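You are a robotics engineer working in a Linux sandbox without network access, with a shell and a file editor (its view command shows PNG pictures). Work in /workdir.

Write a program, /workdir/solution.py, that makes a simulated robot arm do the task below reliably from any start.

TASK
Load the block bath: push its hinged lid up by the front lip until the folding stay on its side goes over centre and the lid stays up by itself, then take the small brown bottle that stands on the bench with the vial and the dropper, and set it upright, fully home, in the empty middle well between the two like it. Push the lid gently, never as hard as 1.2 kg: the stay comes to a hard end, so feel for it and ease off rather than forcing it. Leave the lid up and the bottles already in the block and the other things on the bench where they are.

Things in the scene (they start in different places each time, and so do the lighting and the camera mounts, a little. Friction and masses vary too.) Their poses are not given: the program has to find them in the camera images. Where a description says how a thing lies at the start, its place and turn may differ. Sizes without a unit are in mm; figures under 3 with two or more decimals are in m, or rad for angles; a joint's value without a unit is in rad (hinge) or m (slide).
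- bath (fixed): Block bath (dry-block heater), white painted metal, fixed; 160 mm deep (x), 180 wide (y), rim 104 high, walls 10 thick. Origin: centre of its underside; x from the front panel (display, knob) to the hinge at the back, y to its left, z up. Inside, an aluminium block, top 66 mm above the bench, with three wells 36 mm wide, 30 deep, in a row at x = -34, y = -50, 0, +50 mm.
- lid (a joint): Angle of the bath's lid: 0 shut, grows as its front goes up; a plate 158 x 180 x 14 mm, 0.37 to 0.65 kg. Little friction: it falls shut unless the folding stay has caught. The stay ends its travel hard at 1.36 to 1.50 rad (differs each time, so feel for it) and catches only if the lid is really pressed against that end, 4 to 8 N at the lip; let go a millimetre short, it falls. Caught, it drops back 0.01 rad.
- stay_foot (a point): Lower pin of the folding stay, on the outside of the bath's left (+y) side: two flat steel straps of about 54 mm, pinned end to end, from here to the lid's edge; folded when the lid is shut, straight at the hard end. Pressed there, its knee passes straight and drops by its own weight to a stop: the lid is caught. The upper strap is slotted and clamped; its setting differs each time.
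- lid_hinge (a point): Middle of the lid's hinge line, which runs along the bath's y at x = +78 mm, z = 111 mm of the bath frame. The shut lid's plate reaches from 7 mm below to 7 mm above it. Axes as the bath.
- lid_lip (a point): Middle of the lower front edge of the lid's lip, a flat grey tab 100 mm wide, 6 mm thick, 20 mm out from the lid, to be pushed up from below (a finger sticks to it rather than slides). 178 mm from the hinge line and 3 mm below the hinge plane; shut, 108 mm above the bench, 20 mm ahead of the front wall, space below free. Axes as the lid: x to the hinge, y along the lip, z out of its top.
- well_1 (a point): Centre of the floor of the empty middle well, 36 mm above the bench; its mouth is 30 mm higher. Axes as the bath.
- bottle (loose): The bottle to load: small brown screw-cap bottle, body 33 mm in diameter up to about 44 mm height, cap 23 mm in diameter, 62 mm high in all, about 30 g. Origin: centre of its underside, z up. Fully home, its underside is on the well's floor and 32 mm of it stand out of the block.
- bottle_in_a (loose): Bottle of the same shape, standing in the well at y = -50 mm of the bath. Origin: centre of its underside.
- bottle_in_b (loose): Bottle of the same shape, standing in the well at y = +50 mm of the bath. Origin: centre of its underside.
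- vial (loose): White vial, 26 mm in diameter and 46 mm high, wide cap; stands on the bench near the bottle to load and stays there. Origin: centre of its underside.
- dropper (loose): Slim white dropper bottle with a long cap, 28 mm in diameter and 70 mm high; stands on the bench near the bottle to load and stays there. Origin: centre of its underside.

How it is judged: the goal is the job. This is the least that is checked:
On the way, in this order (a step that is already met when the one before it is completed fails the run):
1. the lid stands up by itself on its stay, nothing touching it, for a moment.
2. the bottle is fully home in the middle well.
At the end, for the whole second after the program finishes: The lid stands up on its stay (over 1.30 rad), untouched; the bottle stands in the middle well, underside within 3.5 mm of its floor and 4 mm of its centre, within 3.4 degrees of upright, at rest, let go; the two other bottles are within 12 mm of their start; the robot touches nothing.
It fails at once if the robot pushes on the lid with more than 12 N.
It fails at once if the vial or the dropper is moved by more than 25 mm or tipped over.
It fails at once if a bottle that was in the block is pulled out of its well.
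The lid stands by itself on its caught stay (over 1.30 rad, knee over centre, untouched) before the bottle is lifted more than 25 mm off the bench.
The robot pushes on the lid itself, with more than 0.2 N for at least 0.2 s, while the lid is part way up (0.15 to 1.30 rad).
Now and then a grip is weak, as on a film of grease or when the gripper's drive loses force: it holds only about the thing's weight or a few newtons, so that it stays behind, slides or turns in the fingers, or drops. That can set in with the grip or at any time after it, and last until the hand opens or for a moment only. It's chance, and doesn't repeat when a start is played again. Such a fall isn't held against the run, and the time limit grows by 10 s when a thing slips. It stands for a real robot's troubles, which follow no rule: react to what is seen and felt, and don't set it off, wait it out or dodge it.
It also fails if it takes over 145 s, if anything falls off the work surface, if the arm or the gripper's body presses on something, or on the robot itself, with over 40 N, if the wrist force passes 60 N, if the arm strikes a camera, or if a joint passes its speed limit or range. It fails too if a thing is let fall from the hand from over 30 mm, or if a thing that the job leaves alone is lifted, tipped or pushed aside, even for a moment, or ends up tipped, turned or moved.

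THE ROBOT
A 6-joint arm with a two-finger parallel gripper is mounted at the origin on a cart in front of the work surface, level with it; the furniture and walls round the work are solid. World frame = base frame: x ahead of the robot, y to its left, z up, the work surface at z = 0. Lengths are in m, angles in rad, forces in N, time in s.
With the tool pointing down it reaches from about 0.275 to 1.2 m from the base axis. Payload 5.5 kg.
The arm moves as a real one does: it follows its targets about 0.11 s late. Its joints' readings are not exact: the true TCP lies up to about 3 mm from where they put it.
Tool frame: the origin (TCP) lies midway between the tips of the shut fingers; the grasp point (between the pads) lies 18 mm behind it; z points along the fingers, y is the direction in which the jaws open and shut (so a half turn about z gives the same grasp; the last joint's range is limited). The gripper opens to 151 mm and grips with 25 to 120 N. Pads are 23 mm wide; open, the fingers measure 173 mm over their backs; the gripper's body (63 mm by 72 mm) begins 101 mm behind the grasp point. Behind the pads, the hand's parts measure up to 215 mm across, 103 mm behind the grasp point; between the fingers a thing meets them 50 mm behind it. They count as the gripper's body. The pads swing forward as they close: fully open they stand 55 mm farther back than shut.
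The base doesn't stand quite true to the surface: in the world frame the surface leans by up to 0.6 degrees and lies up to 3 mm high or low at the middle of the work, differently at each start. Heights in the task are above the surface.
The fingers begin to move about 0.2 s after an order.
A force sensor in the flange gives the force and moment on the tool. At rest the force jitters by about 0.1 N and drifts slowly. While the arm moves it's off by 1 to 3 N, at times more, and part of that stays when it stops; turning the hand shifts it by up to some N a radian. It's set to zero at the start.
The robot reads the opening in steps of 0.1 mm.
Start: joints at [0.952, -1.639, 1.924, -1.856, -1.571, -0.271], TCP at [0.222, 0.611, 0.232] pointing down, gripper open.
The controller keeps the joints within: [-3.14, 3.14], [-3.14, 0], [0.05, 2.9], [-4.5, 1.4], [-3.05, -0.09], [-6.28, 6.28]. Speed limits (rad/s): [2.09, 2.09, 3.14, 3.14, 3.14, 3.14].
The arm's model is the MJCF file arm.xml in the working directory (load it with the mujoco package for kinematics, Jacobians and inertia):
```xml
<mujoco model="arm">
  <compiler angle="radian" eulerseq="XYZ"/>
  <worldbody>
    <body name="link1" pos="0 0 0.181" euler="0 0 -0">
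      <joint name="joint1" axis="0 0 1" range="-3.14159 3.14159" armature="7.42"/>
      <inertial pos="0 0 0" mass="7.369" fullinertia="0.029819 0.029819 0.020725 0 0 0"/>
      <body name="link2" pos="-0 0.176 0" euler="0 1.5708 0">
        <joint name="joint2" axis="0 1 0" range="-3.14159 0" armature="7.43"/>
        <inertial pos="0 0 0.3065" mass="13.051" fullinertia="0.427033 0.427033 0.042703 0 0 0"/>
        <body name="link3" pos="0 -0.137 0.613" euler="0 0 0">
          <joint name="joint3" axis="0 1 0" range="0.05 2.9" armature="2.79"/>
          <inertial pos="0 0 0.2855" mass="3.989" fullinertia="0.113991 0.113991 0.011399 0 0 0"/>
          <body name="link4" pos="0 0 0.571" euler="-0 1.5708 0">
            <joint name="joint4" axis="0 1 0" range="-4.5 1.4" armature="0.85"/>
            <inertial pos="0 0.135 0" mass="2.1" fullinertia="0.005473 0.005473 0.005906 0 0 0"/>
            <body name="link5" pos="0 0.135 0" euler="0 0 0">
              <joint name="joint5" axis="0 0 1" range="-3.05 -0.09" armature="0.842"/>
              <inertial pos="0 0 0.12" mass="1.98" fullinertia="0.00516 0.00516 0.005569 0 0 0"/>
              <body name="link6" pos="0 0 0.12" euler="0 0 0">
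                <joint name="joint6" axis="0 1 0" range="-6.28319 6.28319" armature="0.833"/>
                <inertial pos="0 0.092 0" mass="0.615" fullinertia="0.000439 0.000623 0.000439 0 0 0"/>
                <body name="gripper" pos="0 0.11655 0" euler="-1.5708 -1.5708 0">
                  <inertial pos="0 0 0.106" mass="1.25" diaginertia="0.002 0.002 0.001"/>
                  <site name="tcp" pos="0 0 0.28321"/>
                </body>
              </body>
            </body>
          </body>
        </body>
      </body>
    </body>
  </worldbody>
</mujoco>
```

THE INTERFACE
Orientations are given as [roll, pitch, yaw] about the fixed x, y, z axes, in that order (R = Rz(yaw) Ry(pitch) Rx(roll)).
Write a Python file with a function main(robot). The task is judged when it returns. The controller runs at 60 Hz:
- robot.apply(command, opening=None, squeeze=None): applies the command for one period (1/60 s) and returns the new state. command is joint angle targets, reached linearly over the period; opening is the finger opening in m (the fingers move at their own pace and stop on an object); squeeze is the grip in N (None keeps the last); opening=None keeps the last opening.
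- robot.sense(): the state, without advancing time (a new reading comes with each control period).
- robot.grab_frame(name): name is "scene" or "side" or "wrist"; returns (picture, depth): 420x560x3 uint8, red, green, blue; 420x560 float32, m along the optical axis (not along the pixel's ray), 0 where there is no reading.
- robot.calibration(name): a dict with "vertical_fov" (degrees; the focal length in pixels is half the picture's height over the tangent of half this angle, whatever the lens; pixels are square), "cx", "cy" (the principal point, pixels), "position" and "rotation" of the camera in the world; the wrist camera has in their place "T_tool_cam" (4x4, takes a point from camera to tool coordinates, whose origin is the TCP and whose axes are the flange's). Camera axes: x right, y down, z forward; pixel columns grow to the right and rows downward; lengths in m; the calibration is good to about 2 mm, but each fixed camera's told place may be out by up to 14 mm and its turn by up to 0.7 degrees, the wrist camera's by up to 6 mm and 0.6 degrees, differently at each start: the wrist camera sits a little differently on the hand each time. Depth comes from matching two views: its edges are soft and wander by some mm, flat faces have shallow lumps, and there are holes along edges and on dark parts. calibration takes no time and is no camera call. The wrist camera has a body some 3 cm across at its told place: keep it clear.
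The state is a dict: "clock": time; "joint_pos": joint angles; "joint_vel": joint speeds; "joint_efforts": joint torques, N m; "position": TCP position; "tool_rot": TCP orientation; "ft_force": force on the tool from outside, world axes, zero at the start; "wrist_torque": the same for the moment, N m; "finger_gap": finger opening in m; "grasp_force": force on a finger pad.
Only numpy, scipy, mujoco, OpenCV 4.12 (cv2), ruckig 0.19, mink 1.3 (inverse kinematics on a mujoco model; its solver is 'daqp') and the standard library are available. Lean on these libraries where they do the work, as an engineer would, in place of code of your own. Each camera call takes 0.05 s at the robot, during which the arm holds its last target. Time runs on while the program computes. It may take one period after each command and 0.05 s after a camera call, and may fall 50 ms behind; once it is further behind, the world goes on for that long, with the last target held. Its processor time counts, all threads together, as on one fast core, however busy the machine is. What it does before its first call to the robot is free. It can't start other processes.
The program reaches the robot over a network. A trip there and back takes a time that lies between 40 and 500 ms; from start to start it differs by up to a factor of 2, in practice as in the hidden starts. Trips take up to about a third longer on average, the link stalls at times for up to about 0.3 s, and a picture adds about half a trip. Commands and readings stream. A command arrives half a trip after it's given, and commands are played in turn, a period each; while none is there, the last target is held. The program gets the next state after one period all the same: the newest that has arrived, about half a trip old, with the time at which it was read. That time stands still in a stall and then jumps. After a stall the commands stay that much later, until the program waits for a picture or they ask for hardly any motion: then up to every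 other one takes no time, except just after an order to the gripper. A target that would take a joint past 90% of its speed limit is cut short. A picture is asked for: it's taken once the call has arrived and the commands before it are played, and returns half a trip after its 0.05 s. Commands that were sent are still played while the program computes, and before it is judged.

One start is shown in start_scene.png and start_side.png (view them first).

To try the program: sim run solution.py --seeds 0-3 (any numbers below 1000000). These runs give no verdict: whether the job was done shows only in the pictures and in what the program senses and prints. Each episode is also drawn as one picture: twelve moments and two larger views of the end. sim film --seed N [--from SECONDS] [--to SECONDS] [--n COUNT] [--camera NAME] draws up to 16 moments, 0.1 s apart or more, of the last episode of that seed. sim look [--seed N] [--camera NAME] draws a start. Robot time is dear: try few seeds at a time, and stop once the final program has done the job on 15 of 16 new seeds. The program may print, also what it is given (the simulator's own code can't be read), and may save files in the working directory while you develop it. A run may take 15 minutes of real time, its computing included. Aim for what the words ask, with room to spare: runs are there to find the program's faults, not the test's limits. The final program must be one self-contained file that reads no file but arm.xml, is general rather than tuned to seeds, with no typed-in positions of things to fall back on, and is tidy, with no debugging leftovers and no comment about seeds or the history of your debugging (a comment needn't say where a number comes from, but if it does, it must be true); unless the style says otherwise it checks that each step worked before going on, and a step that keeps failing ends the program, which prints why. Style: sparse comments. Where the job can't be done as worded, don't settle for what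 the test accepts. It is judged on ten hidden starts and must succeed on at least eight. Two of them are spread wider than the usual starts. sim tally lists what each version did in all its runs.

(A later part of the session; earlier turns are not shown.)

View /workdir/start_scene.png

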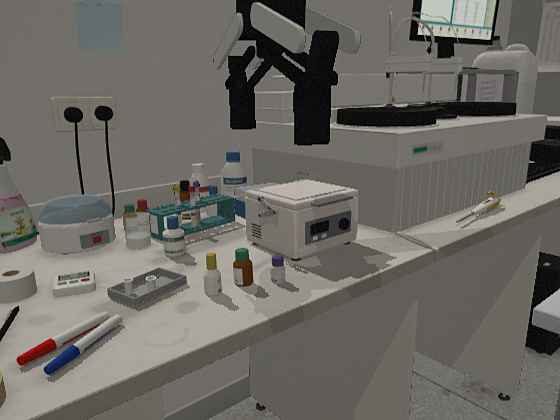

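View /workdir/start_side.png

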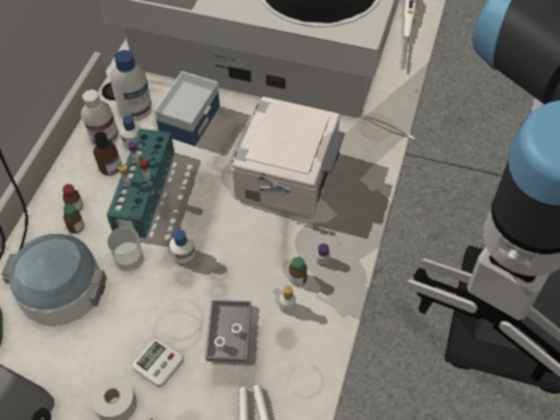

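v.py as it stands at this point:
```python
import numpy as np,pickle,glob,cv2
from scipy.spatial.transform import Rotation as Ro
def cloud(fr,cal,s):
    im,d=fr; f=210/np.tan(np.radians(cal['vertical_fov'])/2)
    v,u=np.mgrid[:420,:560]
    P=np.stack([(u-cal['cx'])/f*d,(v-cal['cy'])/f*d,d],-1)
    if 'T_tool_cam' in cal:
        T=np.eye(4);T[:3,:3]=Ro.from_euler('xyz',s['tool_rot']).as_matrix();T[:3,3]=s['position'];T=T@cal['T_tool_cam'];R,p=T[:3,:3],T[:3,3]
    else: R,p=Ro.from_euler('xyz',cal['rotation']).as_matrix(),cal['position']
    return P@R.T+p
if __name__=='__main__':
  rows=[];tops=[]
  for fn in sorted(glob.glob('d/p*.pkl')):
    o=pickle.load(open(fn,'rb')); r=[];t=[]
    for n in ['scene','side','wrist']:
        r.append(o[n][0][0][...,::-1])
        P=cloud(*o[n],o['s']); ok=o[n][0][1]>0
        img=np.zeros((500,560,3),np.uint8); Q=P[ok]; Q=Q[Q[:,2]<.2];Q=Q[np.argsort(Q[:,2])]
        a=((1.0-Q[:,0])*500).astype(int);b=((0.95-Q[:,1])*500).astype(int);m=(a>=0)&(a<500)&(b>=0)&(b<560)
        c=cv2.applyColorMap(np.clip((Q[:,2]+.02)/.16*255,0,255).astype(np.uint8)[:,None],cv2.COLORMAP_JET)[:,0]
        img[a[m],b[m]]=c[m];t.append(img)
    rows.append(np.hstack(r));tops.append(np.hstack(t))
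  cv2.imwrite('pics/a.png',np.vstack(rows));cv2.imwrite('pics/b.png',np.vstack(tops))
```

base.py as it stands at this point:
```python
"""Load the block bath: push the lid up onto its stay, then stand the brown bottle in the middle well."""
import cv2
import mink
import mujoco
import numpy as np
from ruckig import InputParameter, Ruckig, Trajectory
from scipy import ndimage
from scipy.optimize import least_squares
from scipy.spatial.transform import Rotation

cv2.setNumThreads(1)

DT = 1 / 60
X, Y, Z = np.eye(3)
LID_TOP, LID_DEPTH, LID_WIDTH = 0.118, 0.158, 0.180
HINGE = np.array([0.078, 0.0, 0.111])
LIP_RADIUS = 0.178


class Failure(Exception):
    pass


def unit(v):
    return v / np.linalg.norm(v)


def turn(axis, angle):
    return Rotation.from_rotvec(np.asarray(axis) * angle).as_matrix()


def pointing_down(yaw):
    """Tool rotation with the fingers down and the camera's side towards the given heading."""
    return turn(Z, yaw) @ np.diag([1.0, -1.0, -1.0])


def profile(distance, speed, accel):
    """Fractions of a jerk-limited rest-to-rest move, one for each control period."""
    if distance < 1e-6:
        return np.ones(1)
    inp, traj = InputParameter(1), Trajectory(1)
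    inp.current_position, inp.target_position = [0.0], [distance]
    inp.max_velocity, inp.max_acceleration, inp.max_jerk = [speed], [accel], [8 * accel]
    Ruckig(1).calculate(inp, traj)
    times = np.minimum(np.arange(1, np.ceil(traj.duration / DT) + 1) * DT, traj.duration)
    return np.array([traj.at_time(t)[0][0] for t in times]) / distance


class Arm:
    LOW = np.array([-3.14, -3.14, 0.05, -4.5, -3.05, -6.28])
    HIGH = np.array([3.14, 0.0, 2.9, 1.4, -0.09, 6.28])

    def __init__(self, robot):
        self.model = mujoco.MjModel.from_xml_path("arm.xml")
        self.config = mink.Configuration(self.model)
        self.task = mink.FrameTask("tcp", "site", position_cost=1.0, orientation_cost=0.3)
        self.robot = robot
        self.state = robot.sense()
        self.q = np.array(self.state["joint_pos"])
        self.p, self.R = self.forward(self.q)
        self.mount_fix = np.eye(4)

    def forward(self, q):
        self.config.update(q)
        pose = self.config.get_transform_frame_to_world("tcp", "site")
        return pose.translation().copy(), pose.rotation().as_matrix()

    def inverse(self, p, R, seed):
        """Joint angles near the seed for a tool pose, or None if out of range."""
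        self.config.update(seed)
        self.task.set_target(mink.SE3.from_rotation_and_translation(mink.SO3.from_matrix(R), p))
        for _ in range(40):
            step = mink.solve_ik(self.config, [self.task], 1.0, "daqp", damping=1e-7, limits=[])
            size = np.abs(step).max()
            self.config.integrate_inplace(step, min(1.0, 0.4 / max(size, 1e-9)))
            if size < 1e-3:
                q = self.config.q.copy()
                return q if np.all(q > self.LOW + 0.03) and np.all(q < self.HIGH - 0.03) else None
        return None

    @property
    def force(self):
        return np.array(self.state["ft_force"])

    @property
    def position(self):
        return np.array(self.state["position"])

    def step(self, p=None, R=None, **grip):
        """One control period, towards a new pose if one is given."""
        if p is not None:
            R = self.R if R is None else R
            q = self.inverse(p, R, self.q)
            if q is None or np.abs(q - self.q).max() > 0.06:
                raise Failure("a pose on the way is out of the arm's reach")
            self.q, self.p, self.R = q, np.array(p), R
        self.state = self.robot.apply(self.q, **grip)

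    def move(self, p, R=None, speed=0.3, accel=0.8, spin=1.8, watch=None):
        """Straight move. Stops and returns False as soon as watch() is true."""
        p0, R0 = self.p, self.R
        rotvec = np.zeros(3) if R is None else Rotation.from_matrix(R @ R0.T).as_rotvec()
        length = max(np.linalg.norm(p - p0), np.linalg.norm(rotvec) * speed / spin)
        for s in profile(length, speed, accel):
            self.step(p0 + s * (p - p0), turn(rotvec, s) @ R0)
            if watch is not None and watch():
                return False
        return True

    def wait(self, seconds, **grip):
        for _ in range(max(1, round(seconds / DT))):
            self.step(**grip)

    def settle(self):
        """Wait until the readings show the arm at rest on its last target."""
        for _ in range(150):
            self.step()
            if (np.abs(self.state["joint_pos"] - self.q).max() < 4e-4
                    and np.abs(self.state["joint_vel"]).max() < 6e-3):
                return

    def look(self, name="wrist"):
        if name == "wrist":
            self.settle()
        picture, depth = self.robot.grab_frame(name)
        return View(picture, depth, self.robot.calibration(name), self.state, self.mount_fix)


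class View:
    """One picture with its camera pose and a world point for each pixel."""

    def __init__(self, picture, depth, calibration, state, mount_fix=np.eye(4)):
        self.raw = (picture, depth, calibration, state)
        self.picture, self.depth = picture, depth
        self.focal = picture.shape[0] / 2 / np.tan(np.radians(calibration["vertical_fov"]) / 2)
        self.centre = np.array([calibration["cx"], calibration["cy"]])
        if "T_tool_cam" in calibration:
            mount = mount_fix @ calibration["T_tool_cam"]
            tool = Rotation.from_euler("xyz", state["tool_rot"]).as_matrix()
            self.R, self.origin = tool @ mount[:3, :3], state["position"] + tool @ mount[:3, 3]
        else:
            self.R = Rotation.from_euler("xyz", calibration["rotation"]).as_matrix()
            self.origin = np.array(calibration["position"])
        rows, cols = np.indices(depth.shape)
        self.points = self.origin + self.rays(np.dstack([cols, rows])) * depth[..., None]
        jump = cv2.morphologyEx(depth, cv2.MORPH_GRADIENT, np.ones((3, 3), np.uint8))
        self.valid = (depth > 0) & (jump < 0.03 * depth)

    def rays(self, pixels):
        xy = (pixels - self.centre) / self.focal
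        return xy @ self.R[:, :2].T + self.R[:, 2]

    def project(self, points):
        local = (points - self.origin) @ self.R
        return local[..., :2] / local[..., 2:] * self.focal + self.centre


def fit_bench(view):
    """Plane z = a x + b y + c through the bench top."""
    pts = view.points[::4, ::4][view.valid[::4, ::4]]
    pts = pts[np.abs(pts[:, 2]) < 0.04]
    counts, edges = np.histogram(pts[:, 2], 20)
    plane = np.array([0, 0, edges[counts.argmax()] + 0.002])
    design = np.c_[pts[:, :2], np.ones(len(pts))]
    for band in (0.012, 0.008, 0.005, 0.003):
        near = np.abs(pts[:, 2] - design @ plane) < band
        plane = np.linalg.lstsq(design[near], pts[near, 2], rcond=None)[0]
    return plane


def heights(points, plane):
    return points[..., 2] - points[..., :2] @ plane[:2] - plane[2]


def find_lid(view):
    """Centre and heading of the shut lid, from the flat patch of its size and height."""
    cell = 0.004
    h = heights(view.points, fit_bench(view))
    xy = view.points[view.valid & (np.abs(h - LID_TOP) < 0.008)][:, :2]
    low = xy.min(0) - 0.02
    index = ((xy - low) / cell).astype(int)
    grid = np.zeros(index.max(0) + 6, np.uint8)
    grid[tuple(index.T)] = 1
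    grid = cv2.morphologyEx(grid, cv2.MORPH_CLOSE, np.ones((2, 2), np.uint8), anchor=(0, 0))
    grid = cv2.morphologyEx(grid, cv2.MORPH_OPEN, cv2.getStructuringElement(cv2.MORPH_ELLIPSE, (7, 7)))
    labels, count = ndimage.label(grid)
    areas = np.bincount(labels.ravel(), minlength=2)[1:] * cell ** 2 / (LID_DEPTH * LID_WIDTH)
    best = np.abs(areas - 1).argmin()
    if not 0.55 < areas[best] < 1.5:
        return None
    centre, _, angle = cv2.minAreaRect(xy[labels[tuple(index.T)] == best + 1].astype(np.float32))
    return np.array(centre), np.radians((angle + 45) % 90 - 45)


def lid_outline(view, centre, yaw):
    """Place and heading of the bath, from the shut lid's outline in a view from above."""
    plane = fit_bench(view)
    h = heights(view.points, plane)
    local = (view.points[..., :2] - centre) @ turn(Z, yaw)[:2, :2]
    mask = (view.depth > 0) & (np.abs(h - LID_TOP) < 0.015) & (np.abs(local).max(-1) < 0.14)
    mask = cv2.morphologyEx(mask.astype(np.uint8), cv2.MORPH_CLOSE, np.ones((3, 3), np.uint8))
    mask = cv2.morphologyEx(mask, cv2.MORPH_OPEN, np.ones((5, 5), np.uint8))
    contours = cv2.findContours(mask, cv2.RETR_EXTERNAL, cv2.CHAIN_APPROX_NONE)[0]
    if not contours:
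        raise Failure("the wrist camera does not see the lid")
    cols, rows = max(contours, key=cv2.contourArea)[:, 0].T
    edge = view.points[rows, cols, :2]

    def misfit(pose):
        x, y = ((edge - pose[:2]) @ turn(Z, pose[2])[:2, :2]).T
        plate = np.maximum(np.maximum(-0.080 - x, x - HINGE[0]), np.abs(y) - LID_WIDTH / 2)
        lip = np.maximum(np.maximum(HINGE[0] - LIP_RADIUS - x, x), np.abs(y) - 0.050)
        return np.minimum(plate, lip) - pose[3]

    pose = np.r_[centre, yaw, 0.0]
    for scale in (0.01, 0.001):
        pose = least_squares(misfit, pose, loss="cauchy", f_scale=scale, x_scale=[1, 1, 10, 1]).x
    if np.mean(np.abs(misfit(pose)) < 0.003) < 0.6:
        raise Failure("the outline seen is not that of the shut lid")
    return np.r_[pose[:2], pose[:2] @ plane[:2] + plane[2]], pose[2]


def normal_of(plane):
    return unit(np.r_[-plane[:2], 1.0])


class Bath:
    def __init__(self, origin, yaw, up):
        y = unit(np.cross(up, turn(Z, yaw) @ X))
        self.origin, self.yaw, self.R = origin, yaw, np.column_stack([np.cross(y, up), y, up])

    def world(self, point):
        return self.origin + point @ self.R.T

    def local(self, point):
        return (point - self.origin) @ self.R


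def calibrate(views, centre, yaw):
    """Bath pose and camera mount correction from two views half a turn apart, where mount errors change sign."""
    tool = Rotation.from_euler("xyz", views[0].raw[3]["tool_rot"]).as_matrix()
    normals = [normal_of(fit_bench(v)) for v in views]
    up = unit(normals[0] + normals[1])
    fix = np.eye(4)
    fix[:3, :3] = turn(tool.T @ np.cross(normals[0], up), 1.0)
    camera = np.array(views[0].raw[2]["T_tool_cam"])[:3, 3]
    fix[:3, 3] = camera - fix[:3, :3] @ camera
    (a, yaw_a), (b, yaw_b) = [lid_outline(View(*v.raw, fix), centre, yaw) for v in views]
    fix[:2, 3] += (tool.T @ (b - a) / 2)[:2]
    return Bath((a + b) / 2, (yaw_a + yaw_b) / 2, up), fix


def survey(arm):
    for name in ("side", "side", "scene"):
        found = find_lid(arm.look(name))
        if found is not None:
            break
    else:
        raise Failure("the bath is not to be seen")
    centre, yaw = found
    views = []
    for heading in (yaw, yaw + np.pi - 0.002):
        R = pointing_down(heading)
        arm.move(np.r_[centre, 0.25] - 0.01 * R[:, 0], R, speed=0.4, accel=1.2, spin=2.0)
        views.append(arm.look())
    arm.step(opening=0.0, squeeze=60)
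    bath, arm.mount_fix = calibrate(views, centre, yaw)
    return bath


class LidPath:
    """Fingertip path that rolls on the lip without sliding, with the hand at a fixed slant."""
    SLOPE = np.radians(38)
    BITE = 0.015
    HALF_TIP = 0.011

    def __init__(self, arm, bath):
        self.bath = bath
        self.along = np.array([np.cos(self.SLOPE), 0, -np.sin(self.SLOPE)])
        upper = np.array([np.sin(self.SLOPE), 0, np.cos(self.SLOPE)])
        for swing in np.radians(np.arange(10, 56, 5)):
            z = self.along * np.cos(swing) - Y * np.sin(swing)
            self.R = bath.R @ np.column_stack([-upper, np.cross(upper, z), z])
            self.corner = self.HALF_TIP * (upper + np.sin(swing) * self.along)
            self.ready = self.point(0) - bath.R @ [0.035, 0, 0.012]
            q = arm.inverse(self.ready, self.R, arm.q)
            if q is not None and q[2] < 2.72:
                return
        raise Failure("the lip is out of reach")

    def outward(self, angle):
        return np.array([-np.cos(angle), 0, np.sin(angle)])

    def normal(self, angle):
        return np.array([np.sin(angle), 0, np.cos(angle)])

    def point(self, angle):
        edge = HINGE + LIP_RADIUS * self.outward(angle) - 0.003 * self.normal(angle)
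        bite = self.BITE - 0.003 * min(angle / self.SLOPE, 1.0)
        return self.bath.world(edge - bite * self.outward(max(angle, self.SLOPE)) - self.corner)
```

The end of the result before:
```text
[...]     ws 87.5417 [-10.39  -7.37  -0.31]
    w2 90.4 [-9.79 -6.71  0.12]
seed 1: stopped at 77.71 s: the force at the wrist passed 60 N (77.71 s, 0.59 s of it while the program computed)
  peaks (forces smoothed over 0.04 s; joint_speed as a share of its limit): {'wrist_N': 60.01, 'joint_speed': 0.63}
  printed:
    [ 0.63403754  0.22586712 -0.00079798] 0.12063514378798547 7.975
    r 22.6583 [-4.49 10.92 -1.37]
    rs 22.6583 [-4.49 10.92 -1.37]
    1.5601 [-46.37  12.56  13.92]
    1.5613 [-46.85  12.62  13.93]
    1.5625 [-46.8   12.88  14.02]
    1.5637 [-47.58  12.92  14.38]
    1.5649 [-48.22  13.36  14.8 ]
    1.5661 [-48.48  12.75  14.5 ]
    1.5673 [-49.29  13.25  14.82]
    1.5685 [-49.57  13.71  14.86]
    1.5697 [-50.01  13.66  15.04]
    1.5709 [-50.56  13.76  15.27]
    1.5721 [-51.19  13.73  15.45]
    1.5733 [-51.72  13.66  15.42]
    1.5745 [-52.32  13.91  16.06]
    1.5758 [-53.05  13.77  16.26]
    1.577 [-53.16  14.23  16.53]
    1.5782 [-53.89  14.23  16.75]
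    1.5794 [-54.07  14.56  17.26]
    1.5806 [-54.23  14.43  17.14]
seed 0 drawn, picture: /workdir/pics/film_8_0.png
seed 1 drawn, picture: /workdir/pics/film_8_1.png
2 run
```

```bash
cd /workdir; cat > pl.py <<'E'
import numpy as np,cv2
def plot(series,t,w=1600,h=330,lim=None,marks=()):
    img=np.full((h,w,3),255,np.uint8);lo,hi=lim or (np.min(series),np.max(series))
    px=lambda x:((np.asarray(x)-t[0])/(t[-1]-t[0]+1e-9)*(w-50)+40).astype(int);py=lambda y:np.clip(h-15-(np.asarray(y)-lo)/(hi-lo)*(h-25),-5,h+5).astype(int)
    for y in np.arange(np.ceil(lo),hi+.01,max(1,round((hi-lo)/16))):
        cv2.line(img,(40,int(py(y))),(w,int(py(y))),(220,220,220));cv2.putText(img,'%g'%y,(2,int(py(y))+4),0,.4,(0,0,0))
    for x in np.arange(np.ceil(t[0]),t[-1],max(1,round((t[-1]-t[0])/30))):
        cv2.putText(img,'%g'%x,(int(px(x)),h-2),0,.4,(0,0,0))
    for x,n in marks: cv2.line(img,(int(px(x)),0),(int(px(x)),h),(150,150,150));cv2.putText(img,n,(int(px(x)),12),0,.45,(0,0,0))
    for s,c in zip(series,[(0,0,255),(0,160,0),(255,0,0),(0,0,0)]): cv2.polylines(img,[np.c_[px(t),py(s)].astype(np.int32)],False,c)
    return img
E
cat > t5.py <<'E'
from base import *
from pl import plot
import pickle,glob
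ims=[]
for fn in sorted(glob.glob('d/l_*.pkl')):
    o=pickle.load(open(fn,'rb'));R=o['bath'][1]
    log=[l for l in o['log'] if l[0] not in('','well')]
    t=np.array([l[2]['clock'] for l in log]);F=np.array([l[2]['ft_force'] for l in log]);F=(F-F[:5].mean(0))@R
    E=np.array([l[1]-l[2]['position'] for l in log])@R*1000
    mk=[(t[i],log[i][0]) for i in range(1,len(log)) if log[i][0]!=log[i-1][0]]
    ims+=[plot(F.T,t,lim=(-11,5),marks=mk),plot(E.T,t,h=200,lim=(-2,4))]
cv2.imwrite('pics/a.png',np.vstack(ims))
ims=[o[k][0][...,::-1] for k in ['r','k','k2','w0','w1','w2','rs','ps','ks']]
cv2.imwrite(f'pics/b.png',np.vstack([np.hstack(ims[j:j+3]) for j in (0,3,6)]))
E
ls d; python t5.py
```

View /workdir/pics/a.png

View /workdir/pics/b.png

```text
l_0.634.pkl
l_0.640.pkl
p0_11890.pkl
p1_12132.pkl
p2_12250.pkl
p3_12652.pkl
s_0.619.pkl
s_0.620.pkl
```

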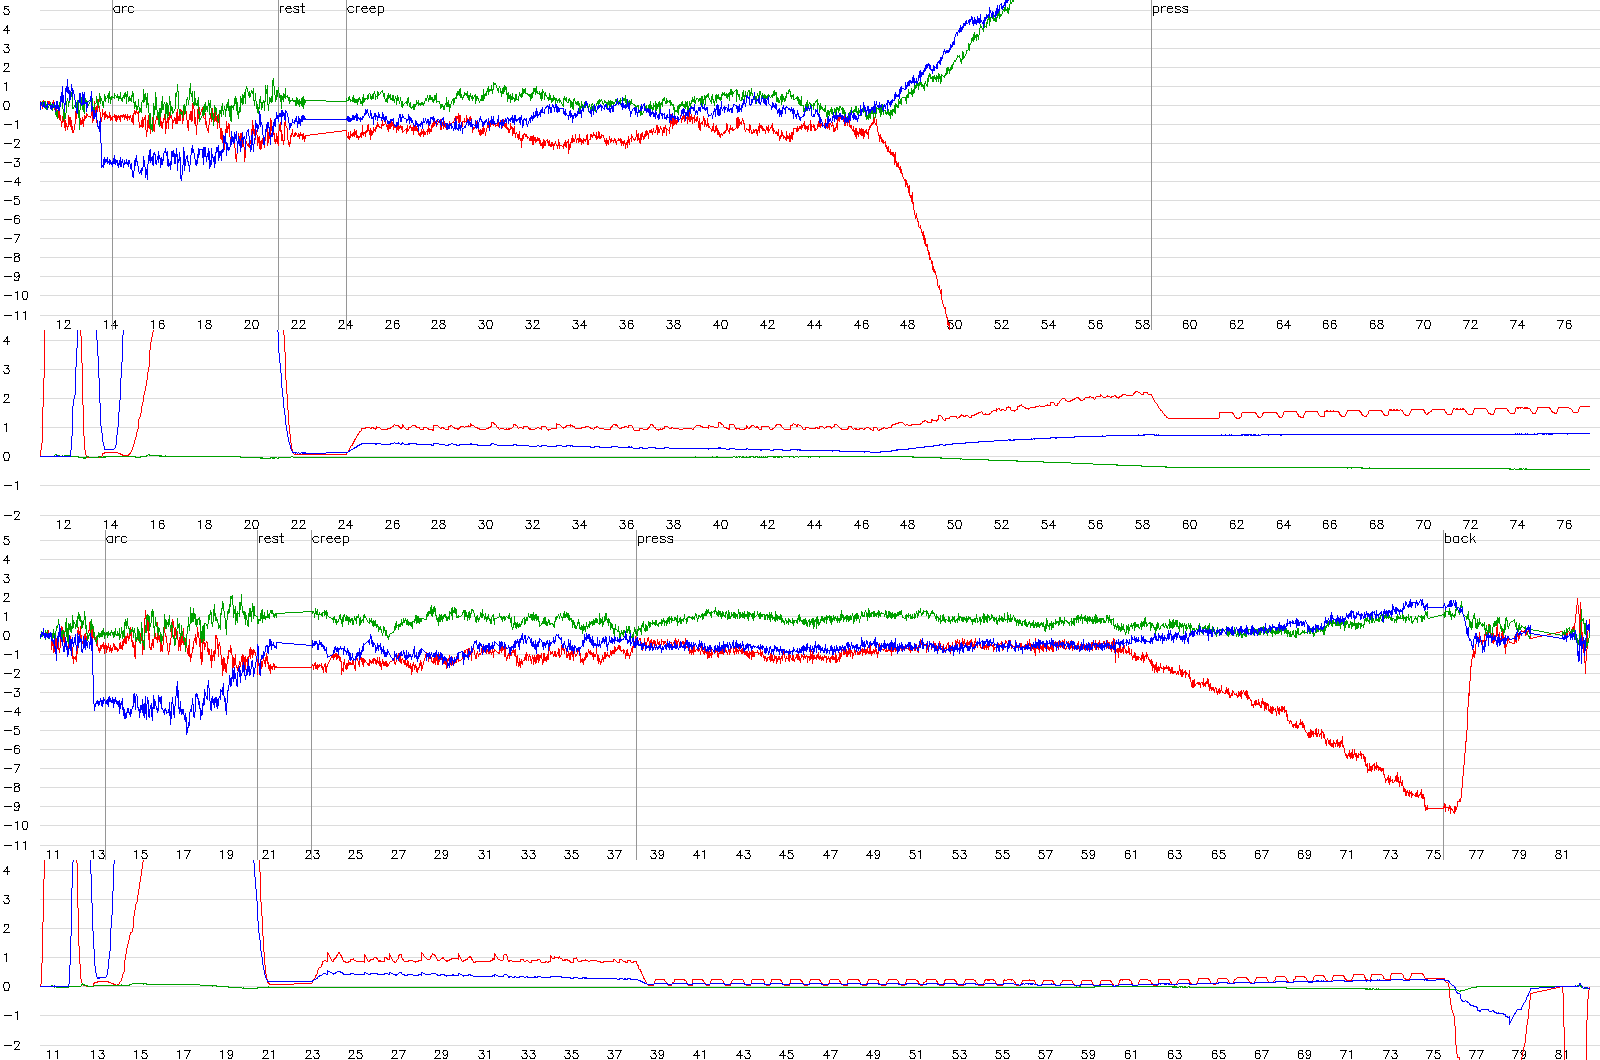

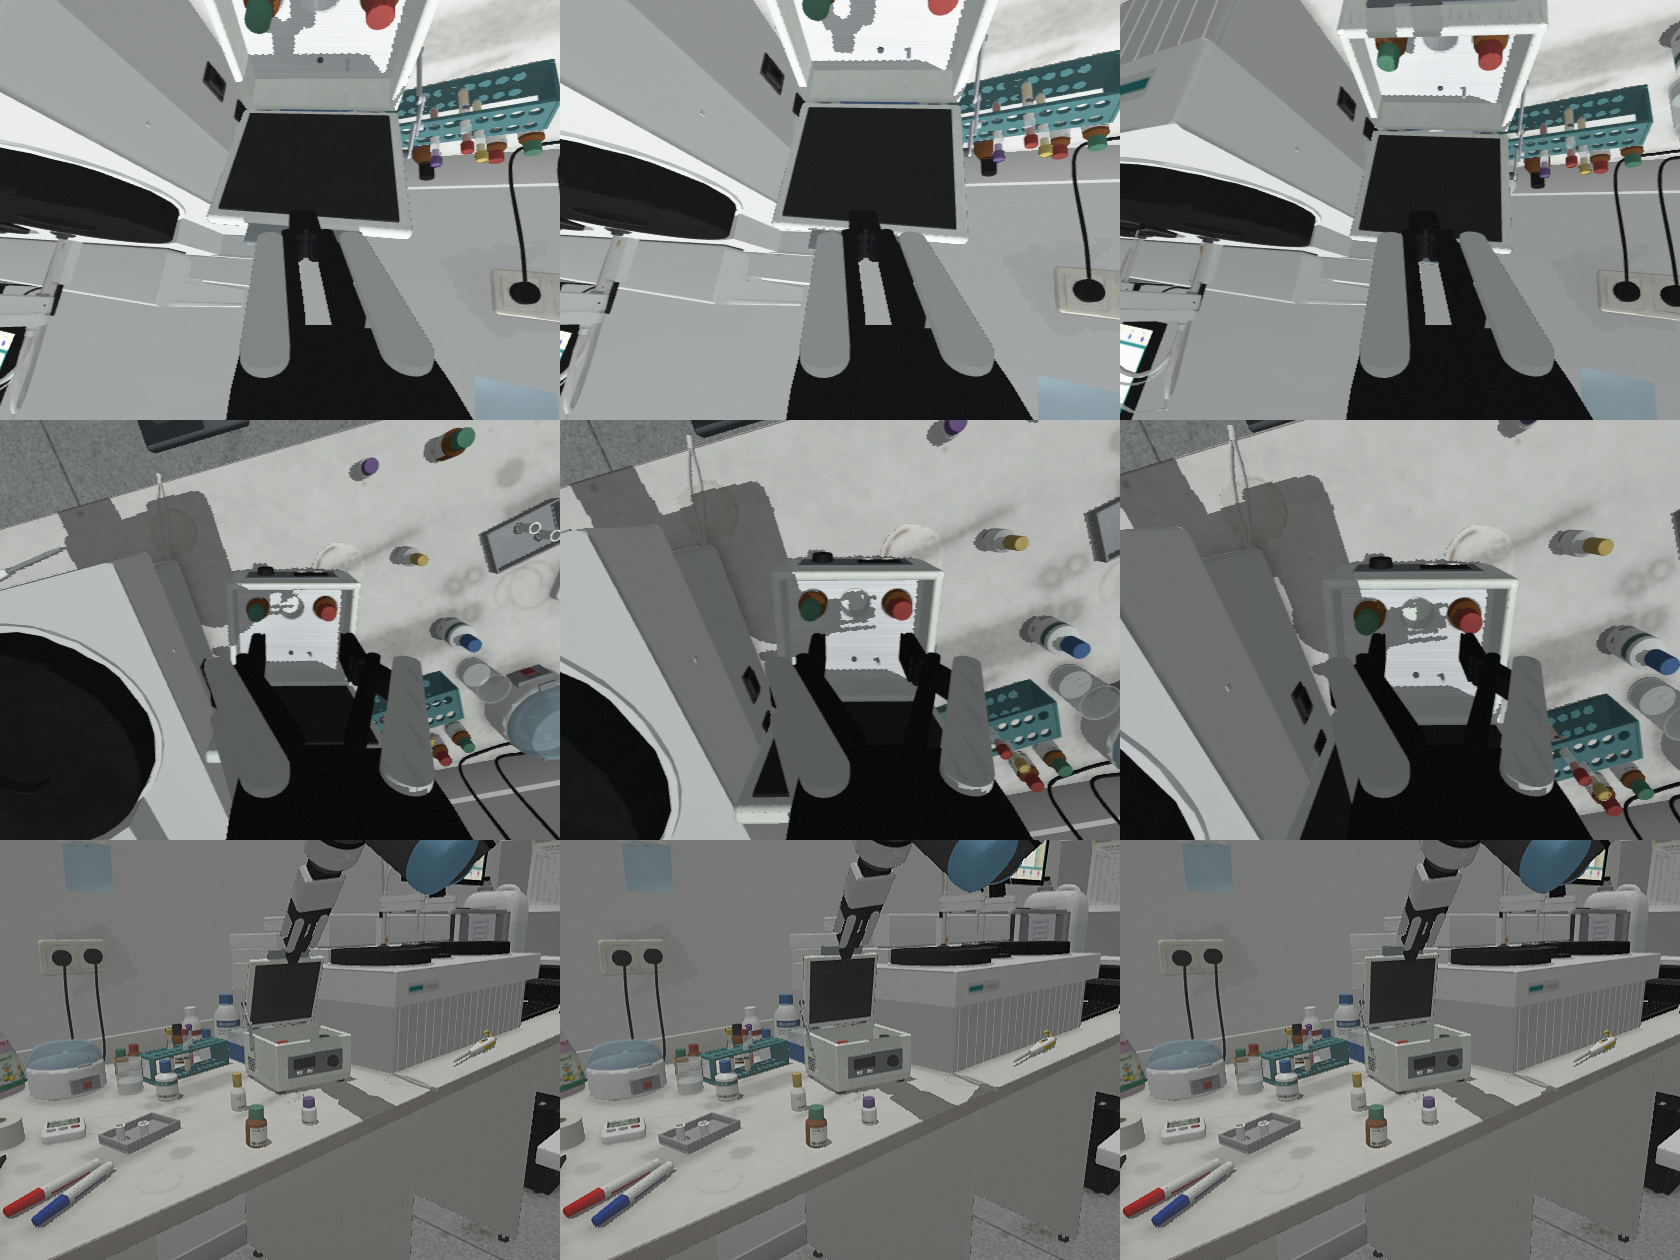

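```bash
cd /workdir; cat > t6.py <<'E'
from base import *
import pickle,glob
np.set_printoptions(precision=4,suppress=True,linewidth=170)
for fn in sorted(glob.glob('d/l_*.pkl')):
  o=pickle.load(open(fn,'rb'));org,R,fix=o['bath'];b=Bath(org,np.arctan2(R[1,0],R[0,0]),R[:,2])
  for k in ['r','k','k2','w0','w1','w2','ks','ws']:
    if k not in o: continue
    v=View(*o[k],fix);L=b.local(v.points[v.valid])-HINGE;r=np.hypot(L[:,0],L[:,2]);a=np.arctan2(L[:,2],-L[:,0])+.007/r
    m=(r>.05)&(r<.13)&(abs(L[:,1])<.08)&(a>.9)&(a<1.7);print(k,m.sum(),np.percentile(a[m],[10,50,90]))
ims=[];i2=[]
for k in ['w0','w1','w2']:
    v=View(*o[k],fix);L=b.local(v.points)
    g=np.arange(-.04,.04,.00015);G=np.dstack(np.meshgrid(g,g));P=b.world(np.dstack([-.034-G[...,1],-G[...,0],0*G[...,0]+.066]));uv=v.project(P).astype(np.float32)
    im=cv2.remap(v.picture,uv[...,0],uv[...,1],cv2.INTER_LINEAR)[...,::-1].copy();h=cv2.remap(L[...,2].astype(np.float32),uv[...,0],uv[...,1],cv2.INTER_NEAREST)
    c=cv2.applyColorMap(np.clip((h-.03)/.05*255,0,255).astype(np.uint8),cv2.COLORMAP_JET)
    for x in(im,c):cv2.circle(x,(267,267),120,(0,0,255))
    ims.append(im);i2.append(c);print(np.median(h[420:500,200:330]))
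cv2.imwrite('pics/a.png',np.vstack([np.hstack(ims),np.hstack(i2)]))
E
python t6.py
```

View /workdir/pics/a.png

```text
r 9463 [1.2102 1.2259 1.2352]
r 6688 [1.1996 1.2185 1.2291]
k 7722 [1.355  1.3753 1.3873]
k2 5293 [1.3542 1.3741 1.3872]
w0 1355 [1.3645 1.3806 1.3935]
w1 1146 [1.3591 1.3765 1.3905]
w2 1491 [1.3739 1.3851 1.3936]
ks 1784 [1.2493 1.3305 1.3669]
ws 1466 [1.2598 1.3251 1.3575]
0.10347613
0.0963218
0.097626016
```

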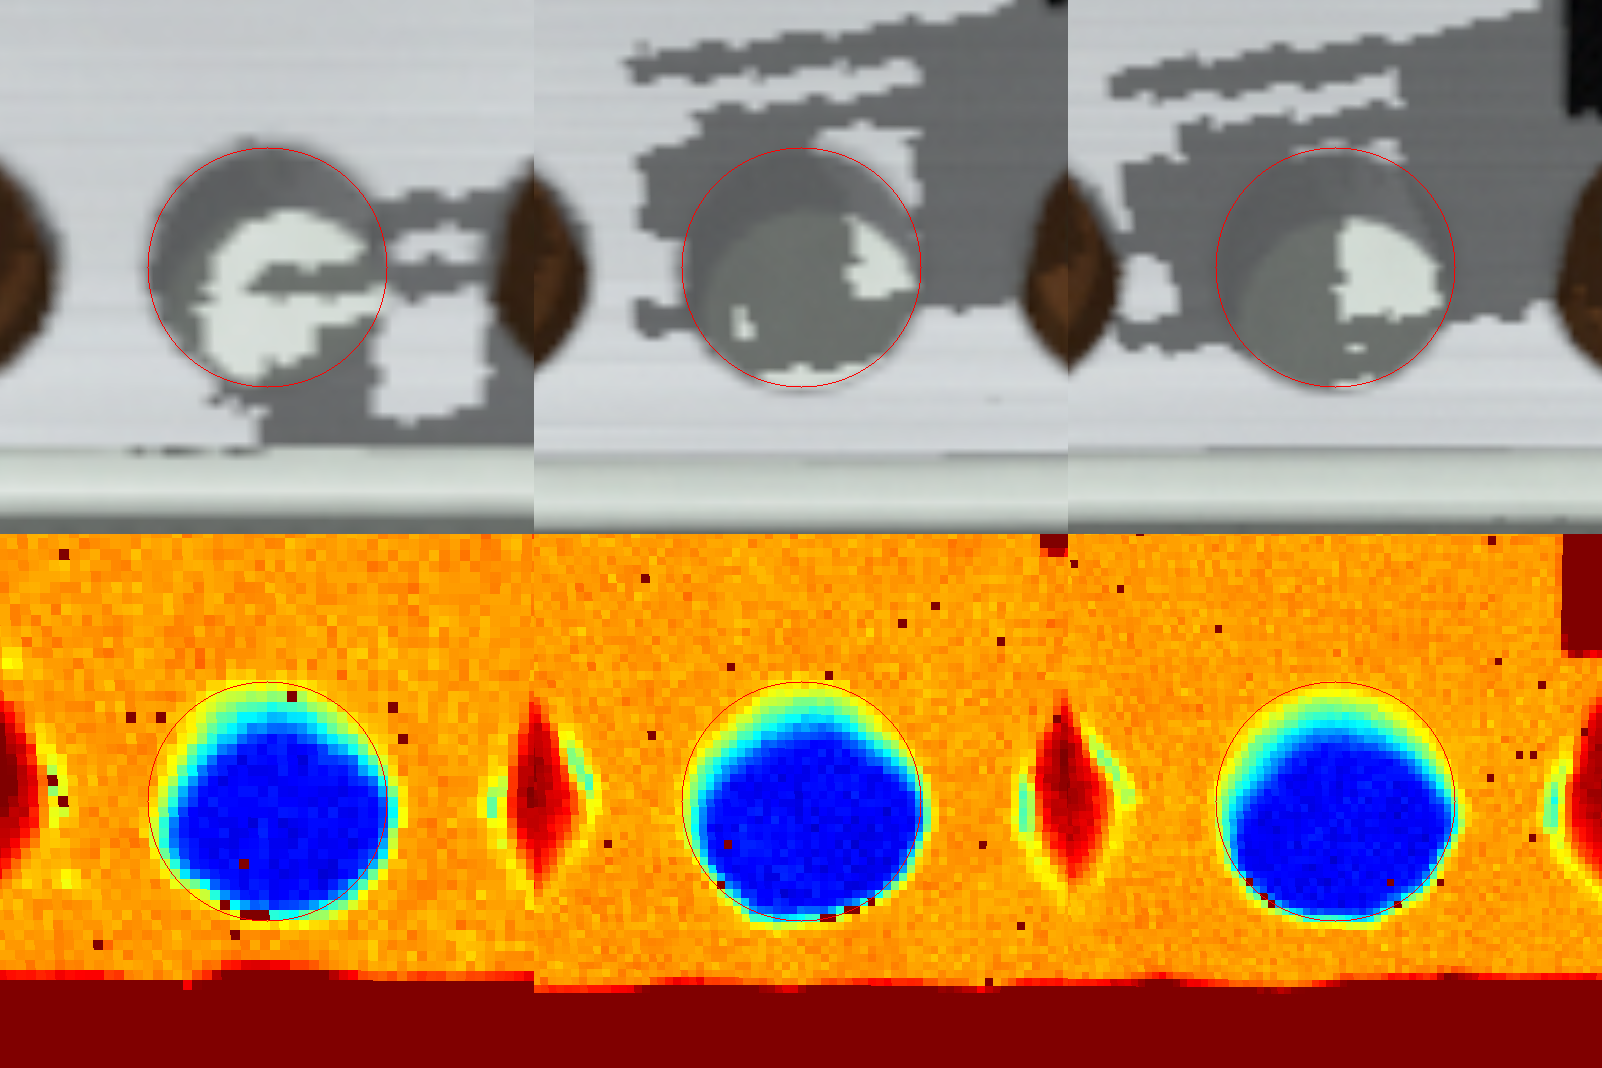

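```bash
cd /workdir; python - <<'E'
s=open('base.py').read()
s=s[:s.index('def survey(arm):')]
s=s.replace("LIP_RADIUS = 0.178\n","""LIP_RADIUS = 0.178
WELL = np.array([-0.034, 0.0, 0.036])
BLOCK_TOP, RIM = 0.066, 0.104
CAP_MIDDLE, GRIP_HEIGHT = 0.054, 0.048
""")
s=s.replace('''    def wait(self''','''    def feel(self, path, length, direction, speed, lead, threshold):
        """Creep along path(s) until resistance rises; returns (s, force before contact or None).

        The target never leads the newest reading by more than `lead`, which bounds the
        force of a contact however late the readings come.
        """
        s, places, forces = 0.0, [], []
        rest = self.mean_force(0.15)
        for _ in range(round(40 / DT)):
            ahead = (self.p - self.position) @ direction
            if s >= length and ahead < 0.0002:
                return s, None
            s = min(s + speed * DT * np.clip(4 * (1 - ahead / lead), 0, 1), length)
            self.step(path(s))
            places.append(self.position @ direction)
            forces.append(self.force)
            behind = places[-1] - np.array(places)
            free = (behind > 0.0012) & (behind < 0.004)
            if free.any():
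                rest = np.median(np.array(forces)[free], axis=0)
            change = np.mean(forces[-4:], axis=0) - rest
            if -change @ direction > threshold or np.linalg.norm(change) > 2 * threshold:
                return s, rest
        raise Failure("the arm does not advance")

    def mean_force(self, seconds):
        samples = []
        for _ in range(round(seconds / DT)):
            self.step()
            samples.append(self.force)
        return np.mean(samples, axis=0)

    def fingers(self, opening, squeeze=None):
        """Order an opening and wait until the fingers have stopped."""
        self.step(opening=opening, squeeze=squeeze)
        start, gaps = self.state["clock"], []
        while self.state["clock"] < start + 4:
            self.step()
            now, gap = self.state["clock"], self.state["finger_gap"]
            gaps.append((now, gap))
            recent = [g for t, g in gaps if t > now - 0.2]
            still = len(set(t for t, _ in gaps if t > now - 0.2)) > 5 and np.ptp(recent) < 0.0003
            if abs(gap - opening) < 0.001 or (still and (abs(gap - gaps[0][1]) > 0.002 or now > start + 1.5)):
                return

    def wait(self''')
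s=s.replace('''            if (np.abs(self.state["joint_pos"] - self.q).max() < 4e-4
                    and np.abs(self.state["joint_vel"]).max() < 6e-3):
                return
''','''            if (np.abs(self.state["joint_pos"] - self.q).max() < tolerance
                    and np.abs(self.state["joint_vel"]).max() < 6e-3):
                return
''').replace("def settle(self):","def settle(self, tolerance=4e-4):")
s+='''

def green_caps(view):
    """For each green patch of a cap's size: the median of its points and its middle pixel."""
    hsv = cv2.cvtColor(view.picture, cv2.COLOR_RGB2HSV)
    mask = cv2.inRange(hsv, (55, 60, 20), (83, 255, 255))
    mask = cv2.morphologyEx(mask, cv2.MORPH_OPEN, np.ones((3, 3), np.uint8))
    count, labels, stats, middles = cv2.connectedComponentsWithStats(mask)
    caps = []
    for i in range(1, count):
        if stats[i, cv2.CC_STAT_AREA] < 20:
            continue
        seen = (labels == i) & (view.depth > 0)
        if seen.sum() < 10:
            continue
        area = stats[i, cv2.CC_STAT_AREA] * (np.median(view.depth[seen]) / view.focal) ** 2
        if 1.5e-4 < area < 9e-4:
            caps.append((np.median(view.points[seen], axis=0), middles[i]))
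    return caps


def survey(arm):
    """The bath's pose and, roughly, the place of the bottle's cap."""
    lid = cap = None
    for name in ("side", "scene", "side"):
        view = arm.look(name)
        lid = lid or find_lid(view)
        if lid and cap is None:
            plane = fit_bench(view)
            caps = [p for p, _ in green_caps(view) if abs(heights(p, plane) - CAP_MIDDLE) < 0.015]
            cap = min(caps, key=lambda p: np.linalg.norm(p[:2]), default=None)
        if cap is not None:
            break
    else:
        raise Failure("the fixed cameras do not show the bath and the bottle")
    centre, yaw = lid
    views = []
    for heading in (yaw, yaw + np.pi - 0.002):
        R = pointing_down(heading)
        arm.move(np.r_[centre, 0.25] - 0.01 * R[:, 0], R, speed=0.4, accel=1.2, spin=2.0)
        views.append(arm.look())
    arm.step(opening=0.0, squeeze=60)
    bath, arm.mount_fix = calibrate(views, centre, yaw)
    return bath, cap


class LidPath:
    """Fingertip path that rolls on the lip without sliding, with the hand at a fixed slant."""
    SLOPE = np.radians(38)
    BITE = 0.015
    EASE_OUT = 0.003
    HALF_TIP = 0.011
    RADIUS = LIP_RADIUS - BITE + EASE_OUT

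    def __init__(self, arm, bath):
        self.bath = bath
        along = np.array([np.cos(self.SLOPE), 0, -np.sin(self.SLOPE)])
        upper = np.array([np.sin(self.SLOPE), 0, np.cos(self.SLOPE)])
        # The hand swings to the left as far as it takes to keep the elbow from folding up.
        for swing in np.radians(np.arange(10, 61, 5)):
            z = along * np.cos(swing) - Y * np.sin(swing)
            self.R = bath.R @ np.column_stack([-upper, np.cross(upper, z), z])
            self.corner = self.HALF_TIP * (upper + np.sin(swing) * along)
            self.ready = self.point(0) - bath.R @ [0.03, 0, 0.012]
            q = arm.inverse(self.ready, self.R, arm.q)
            if q is not None and q[2] < 2.72:
                return
        raise Failure("the lip is out of reach")

    def normal(self, angle):
        return self.bath.R @ [np.sin(angle), 0, np.cos(angle)]

    def point(self, angle):
        def outward(a):
            return np.array([-np.cos(a), 0, np.sin(a)])

        edge = HINGE + LIP_RADIUS * outward(angle)
        bite = self.BITE - self.EASE_OUT * min(angle / self.SLOPE, 1.0)
        tip = edge - bite * outward(max(angle, self.SLOPE)) - self.corner
        return self.bath.world(tip) - 0.003 * self.normal(angle)

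    def sweep(self, arm, start, end, speed, watch=None):
        for s in profile(abs(end - start), speed, 0.4):
            arm.step(self.point(start + s * (end - start)))
            if watch is not None and watch():
                return False
        return True


def lid_angle(view, bath):
    """Angle of the raised lid from its lined underside; 0 if it is not up."""
    x, y, z = (bath.local(view.points[view.valid]) - HINGE).T
    radius = np.maximum(np.hypot(x, z), 1e-3)
    angle = np.arctan2(z, -x) + 0.010 / radius
    lid = (radius > 0.05) & (radius < 0.13) & (np.abs(y) < 0.08) & (angle > 0.9) & (angle < 1.7)
    return np.median(angle[lid]) if lid.sum() > 300 else 0.0


def press_on_stop(arm, path, start, push):
    """Feel for the stay's end and load it with `push` N. Returns the path angles of contact and of full load."""
    normal = path.normal(1.43)
    s, rest = arm.feel(lambda s: path.point(start + s / path.RADIUS), (1.56 - start) * path.RADIUS,
                       normal, speed=0.003, lead=0.0016, threshold=2.2)
    if rest is None:
        raise Failure("the end of the stay was not felt")
    angle = start + s / path.RADIUS
    stiffness = 3500.0
    for _ in range(12):
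        arm.settle(0.002)
        arm.wait(0.2)
        load = arm.mean_force(0.25) - rest
        missing = min(push + load @ normal, push + 0.8 - np.linalg.norm(load))
        if missing < 0.25:
            return angle + load @ normal / stiffness / path.RADIUS, angle
        step = min(missing, 3.0) / stiffness / path.RADIUS
        path.sweep(arm, angle, angle + step, 0.02)
        angle += step
        # Without this wait a small step could pass for settled before any reading shows it.
        arm.wait(0.5)
    raise Failure("the lid does not take up the load at the end of the stay")


def open_lid(arm, bath):
    path = LidPath(arm, bath)
    arm.move(path.ready + 0.08 * Z, path.R, spin=1.2)
    arm.move(path.ready)
    arm.fingers(0.0)
    arm.settle()
    rest = arm.mean_force(0.15)
    level = [0.0]

    def jammed():
        level[0] += 0.3 * (np.linalg.norm(arm.force - rest) - level[0])
        return level[0] > 7.5

    angle = 1.29
    if not (arm.move(path.point(0) - 0.012 * Z, speed=0.03, watch=jammed)
            and arm.move(path.point(0), speed=0.02, watch=jammed)
            and path.sweep(arm, 0, angle, 0.25, jammed)):
        raise Failure("the lid resists on its way up")
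    arm.settle()
    for push in (8.6, 9.2, 9.6):
        contact, angle = press_on_stop(arm, path, angle, push)
        arm.wait(0.4)
        path.sweep(arm, angle, contact - 0.09, 0.1)
        angle = contact - 0.09
        seen = lid_angle(arm.look(), bath)
        print(f"stay's end at {contact:.3f} rad; lid at {seen:.3f} rad with the finger drawn back")
        if seen > contact - 0.055:
            arm.move(arm.p - bath.R @ [0.09, 0, 0])
            return seen
        if seen == 0:
            raise Failure("the lid has slipped off the finger")
        path.sweep(arm, angle, contact - 0.03, 0.1)
        angle = contact - 0.03
        arm.settle()
    raise Failure("the stay does not catch")


def hand_clearance(points, p, R, opening):
    """Distance from the points to the hand, taken as a few boxes, bar two stray points."""
    half = opening / 2
    boxes = [((0, 0, -0.0175), (0.012, half + 0.012, 0.0175)),
             ((0, 0, -0.0425), (0.015, half + 0.024, 0.0075)),
             ((0, 0, -0.090), (0.022, half + 0.036, 0.040)),
             ((0, 0, -0.260), (0.045, 0.045, 0.141)),
             ((0.075, -0.016, -0.225), (0.045, 0.025, 0.025))]
    local = (points - p) @ R
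    distance = np.min([np.linalg.norm(np.maximum(np.abs(local - middle) - size, 0), axis=1)
                       for middle, size in boxes], axis=0)
    return np.partition(distance, 2)[2]


def main(robot):
    arm = Arm(robot)
    bath, cap = survey(arm)
    lid = open_lid(arm, bath)
    up = bath.R[:, 2]
    down = bath.R @ pointing_down(np.pi)
    arm.step(opening=0.046)
    c = bath.local(cap)
    arm.move(bath.world(np.r_[min(c[0], -0.07), c[1], 0.2]), down)
    arm.move(bath.world(np.r_[c[:2], 0.17]))
    view = arm.look()
    point, pixel = min(green_caps(view), key=lambda g: np.linalg.norm(g[0] - cap))
    ray = view.rays(pixel)
    foot = view.origin + ray * (CAP_MIDDLE - bath.local(view.origin)[2]) / (ray @ up) - CAP_MIDDLE * up
    print('bottle', bath.local(foot), bath.local(point))
    pts = view.points[view.valid & ((view.points - arm.p) @ arm.R[:, 2] > 0.02)]
    d = np.linalg.norm((pts - foot)[:, :2], axis=1)
    pts = pts[(d > 0.024) & (d < 0.15) & (bath.local(pts)[:, 2] > 0.02)]
    p = foot + GRIP_HEIGHT * up
    opts = [(min(hand_clearance(pts, p, turn(up, a) @ down, 0.046), 0.016) - 0.002 * abs(a), a) for a in np.radians(np.arange(-90, 91, 15))]
    print(max(opts))
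    arm.move(p + 0.05 * up, turn(up, max(opts)[1]) @ down)
    arm.move(p, speed=0.08)
    arm.settle()
    arm.fingers(0.0, 30)
    arm.wait(0.2)
    print('grip', arm.state['finger_gap'], arm.state['grasp_force'], arm.state['clock'])
    arm.move(p + 0.015 * up)
    arm.look()
    arm.move(p + 0.125 * up)
    c = bath.local(arm.p)
    if c[0] > -0.05: arm.move(bath.world(np.r_[-0.05, c[1:]]))
    arm.move(bath.world(np.r_[WELL[:2], c[2]]), down)
    mouth = bath.world(np.r_[WELL[:2], BLOCK_TOP + GRIP_HEIGHT])
    arm.move(mouth + 0.012 * up, speed=0.1)
    arm.look()
    arm.move(mouth + 0.003 * up, speed=0.03)
    arm.settle()
    p = arm.p
    print('mouth', arm.feel(lambda s: p - s * up, 0.007, -up, 0.003, 0.001, 2.5), arm.state['clock'])
    if (arm.p - mouth) @ up > -0.0039: arm.wait(1); print(arm.force); return
    arm.move(mouth - 0.027 * up, speed=0.02)
    arm.settle()
    p = arm.p
    print('floor', arm.feel(lambda s: p - s * up, 0.007, -up, 0.003, 0.0008, 2.5), arm.state['clock'])
    arm.settle(0.002)
    print(bath.local(arm.position), arm.force)
    arm.fingers(0.036)
    arm.move(arm.p + 0.1 * up)
    arm.look()
'''
open('solution.py','w').write(s)
E
cat > harness.py <<'E'

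import pickle as _pk, sys as _sys
_main = main
def main(robot):
    log=[];views=[];box={}
    class Rb:
        def __getattr__(s,k): return getattr(robot,k)
        def apply(s,q,**k):
            f=_sys._getframe(2);names=[]
            while f and len(names)<4:
                names.append(f.f_code.co_name);f=f.f_back
            arm=_sys._getframe(1).f_locals['self']
            k=HOOK(arm,k,names,box) or k
            st=robot.apply(q,**k); log.append((names,arm.p.copy(),st)); return st
    _look=Arm.look
    def look(self,name='wrist'):
        v=_look(self,name);views.append((name,v.raw,self.mount_fix));return v
    Arm.look=look
    _cal=calibrate
    def cal(*a):
        r=_cal(*a);box['bath']=r[0];print('bath',r[0].origin.round(4),round(r[0].yaw,3));return r
    globals()['calibrate']=cal
    try: _main(Rb())
    finally:
        b=box['bath'];print('end',log[-1][2]['clock'],'file r_%.4f'%b.origin[0])
        _pk.dump(dict(log=log,views=views,bath=(b.origin,b.yaw,b.R[:,2])),open('d/r_%.4f.pkl'%b.origin[0],'wb'))
def HOOK(*a): return None
E
cat > show.py <<'E'
import sys,pickle,cv2,numpy as np
from pl import plot
from solution import Bath
ims=[];rows=[]
for n in sys.argv[1:]:
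    o=pickle.load(open(f'd/r_{n}.pkl','rb'));b=Bath(*o['bath']);log=o['log']
    for sel in (True,False):
        i0=min(i for i,l in enumerate(log) if 'mean_force' in l[0]);i1=max(i for i,l in enumerate(log) if 'open_lid' in l[0])
        lg=log[i0:i1] if sel else log[i1+200:]
        if len(lg)<10: continue
        t=np.array([l[2]['clock'] for l in lg]);F=np.array([l[2]['ft_force'] for l in lg]);F=(F-F[:8].mean(0))@b.R
        mk=[(t[i],lg[i][0][0][:4]) for i in range(1,len(lg)) if lg[i][0]!=lg[i-1][0]]
        S=list(F.T)+([] if sel else [np.array([l[2]['grasp_force']/3 for l in lg])])
        ims.append(plot(S,t,h=240,lim=(-11,5) if sel else (-8,20),marks=mk))
    v=[x[1][0][...,::-1] for x in o['views']][-4:];rows.append(np.hstack(v+[0*v[0]]*(4-len(v))))
cv2.imwrite('pics/a.png',np.vstack(ims));cv2.imwrite('pics/b.png',np.vstack(rows))
E
cat solution.py harness.py > probe.py; sim run probe.py --seeds 1-3
```

```text
seed 1: ran (74.0 s, 1.6 s of it while the program computed)
  peaks (forces smoothed over 0.04 s; joint_speed as a share of its limit): {'wrist_N': 10.19, 'joint_speed': 0.63}
  printed:
    bath [ 0.6339  0.2258 -0.0008] 0.117
    stay's end at 1.460 rad; lid at 1.446 rad with the finger drawn back
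    bottle [-1.36149420e-01  1.14587011e-01 -3.30428042e-17] [-0.13874603  0.11430843  0.06308097]
    (np.float64(0.016), np.float64(0.0))
    grip 0.020984 29.82782816514373 50.5583
    mouth (0.007, None) 63.5917
    floor (np.float64(0.00028124159931007786), array([-0.59311381,  9.90527607,  6.2370931 ])) 69.0833
    [-3.31952196e-02 -3.84447950e-05  8.75195132e-02] [-0.88609431  9.63573704  8.63924539]
    end 71.525 file r_0.6339
seed 2: ran (67.5 s, 1.1 s of it while the program computed)
  peaks (forces smoothed over 0.04 s; joint_speed as a share of its limit): {'wrist_N': 11.01, 'joint_speed': 0.64}
  printed:
    bath [ 0.6179  0.1824 -0.0016] -0.229
    stay's end at 1.484 rad; lid at 1.484 rad with the finger drawn back
    bottle [-2.02979194e-01  2.68126403e-01 -7.81590312e-17] [-0.20563052  0.26830216  0.06351996]
    (np.float64(0.016), np.float64(0.0))
    grip 0.020984 29.914030578556776 46.7833
    mouth (0.007, None) 57.9917
    floor (np.float64(0.005108552908734719), array([-0.96346744,  2.31996852,  0.10944754])) 63.2
    [-3.38525856e-02  8.88508371e-06  8.26459045e-02] [-1.72138579  2.23873257  4.05000776]
    end 65.2667 file r_0.6179
seed 3: ran (68.98 s, 0.78 s of it while the program computed)
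  peaks (forces smoothed over 0.04 s; joint_speed as a share of its limit): {'wrist_N': 9.65, 'joint_speed': 0.63}
  printed:
    bath [0.6063 0.1789 0.    ] -0.032
    stay's end at 1.440 rad; lid at 1.427 rad with the finger drawn back
    bottle [-1.27193602e-01  2.43546345e-01 -5.26239850e-17] [-0.12970477  0.24354467  0.06270989]
    (np.float64(0.016), np.float64(0.0))
    grip 0.020862 29.671251280233264 45.7583
    mouth (0.007, None) 57.8667
    floor (np.float64(0.004778756369971221), array([-1.60327073, -1.04567408,  0.29407123])) 64.275
    [-3.35565037e-02 -3.74433966e-05  8.29758787e-02] [-2.68727155 -1.05124141  3.96777855]
    end 66.6083 file r_0.6063
seed 1 drawn, picture: /workdir/pics/film_11_1.png
seed 2 drawn, picture: /workdir/pics/film_11_2.png
seed 3 drawn, picture: /workdir/pics/film_11_3.png
3 run
```

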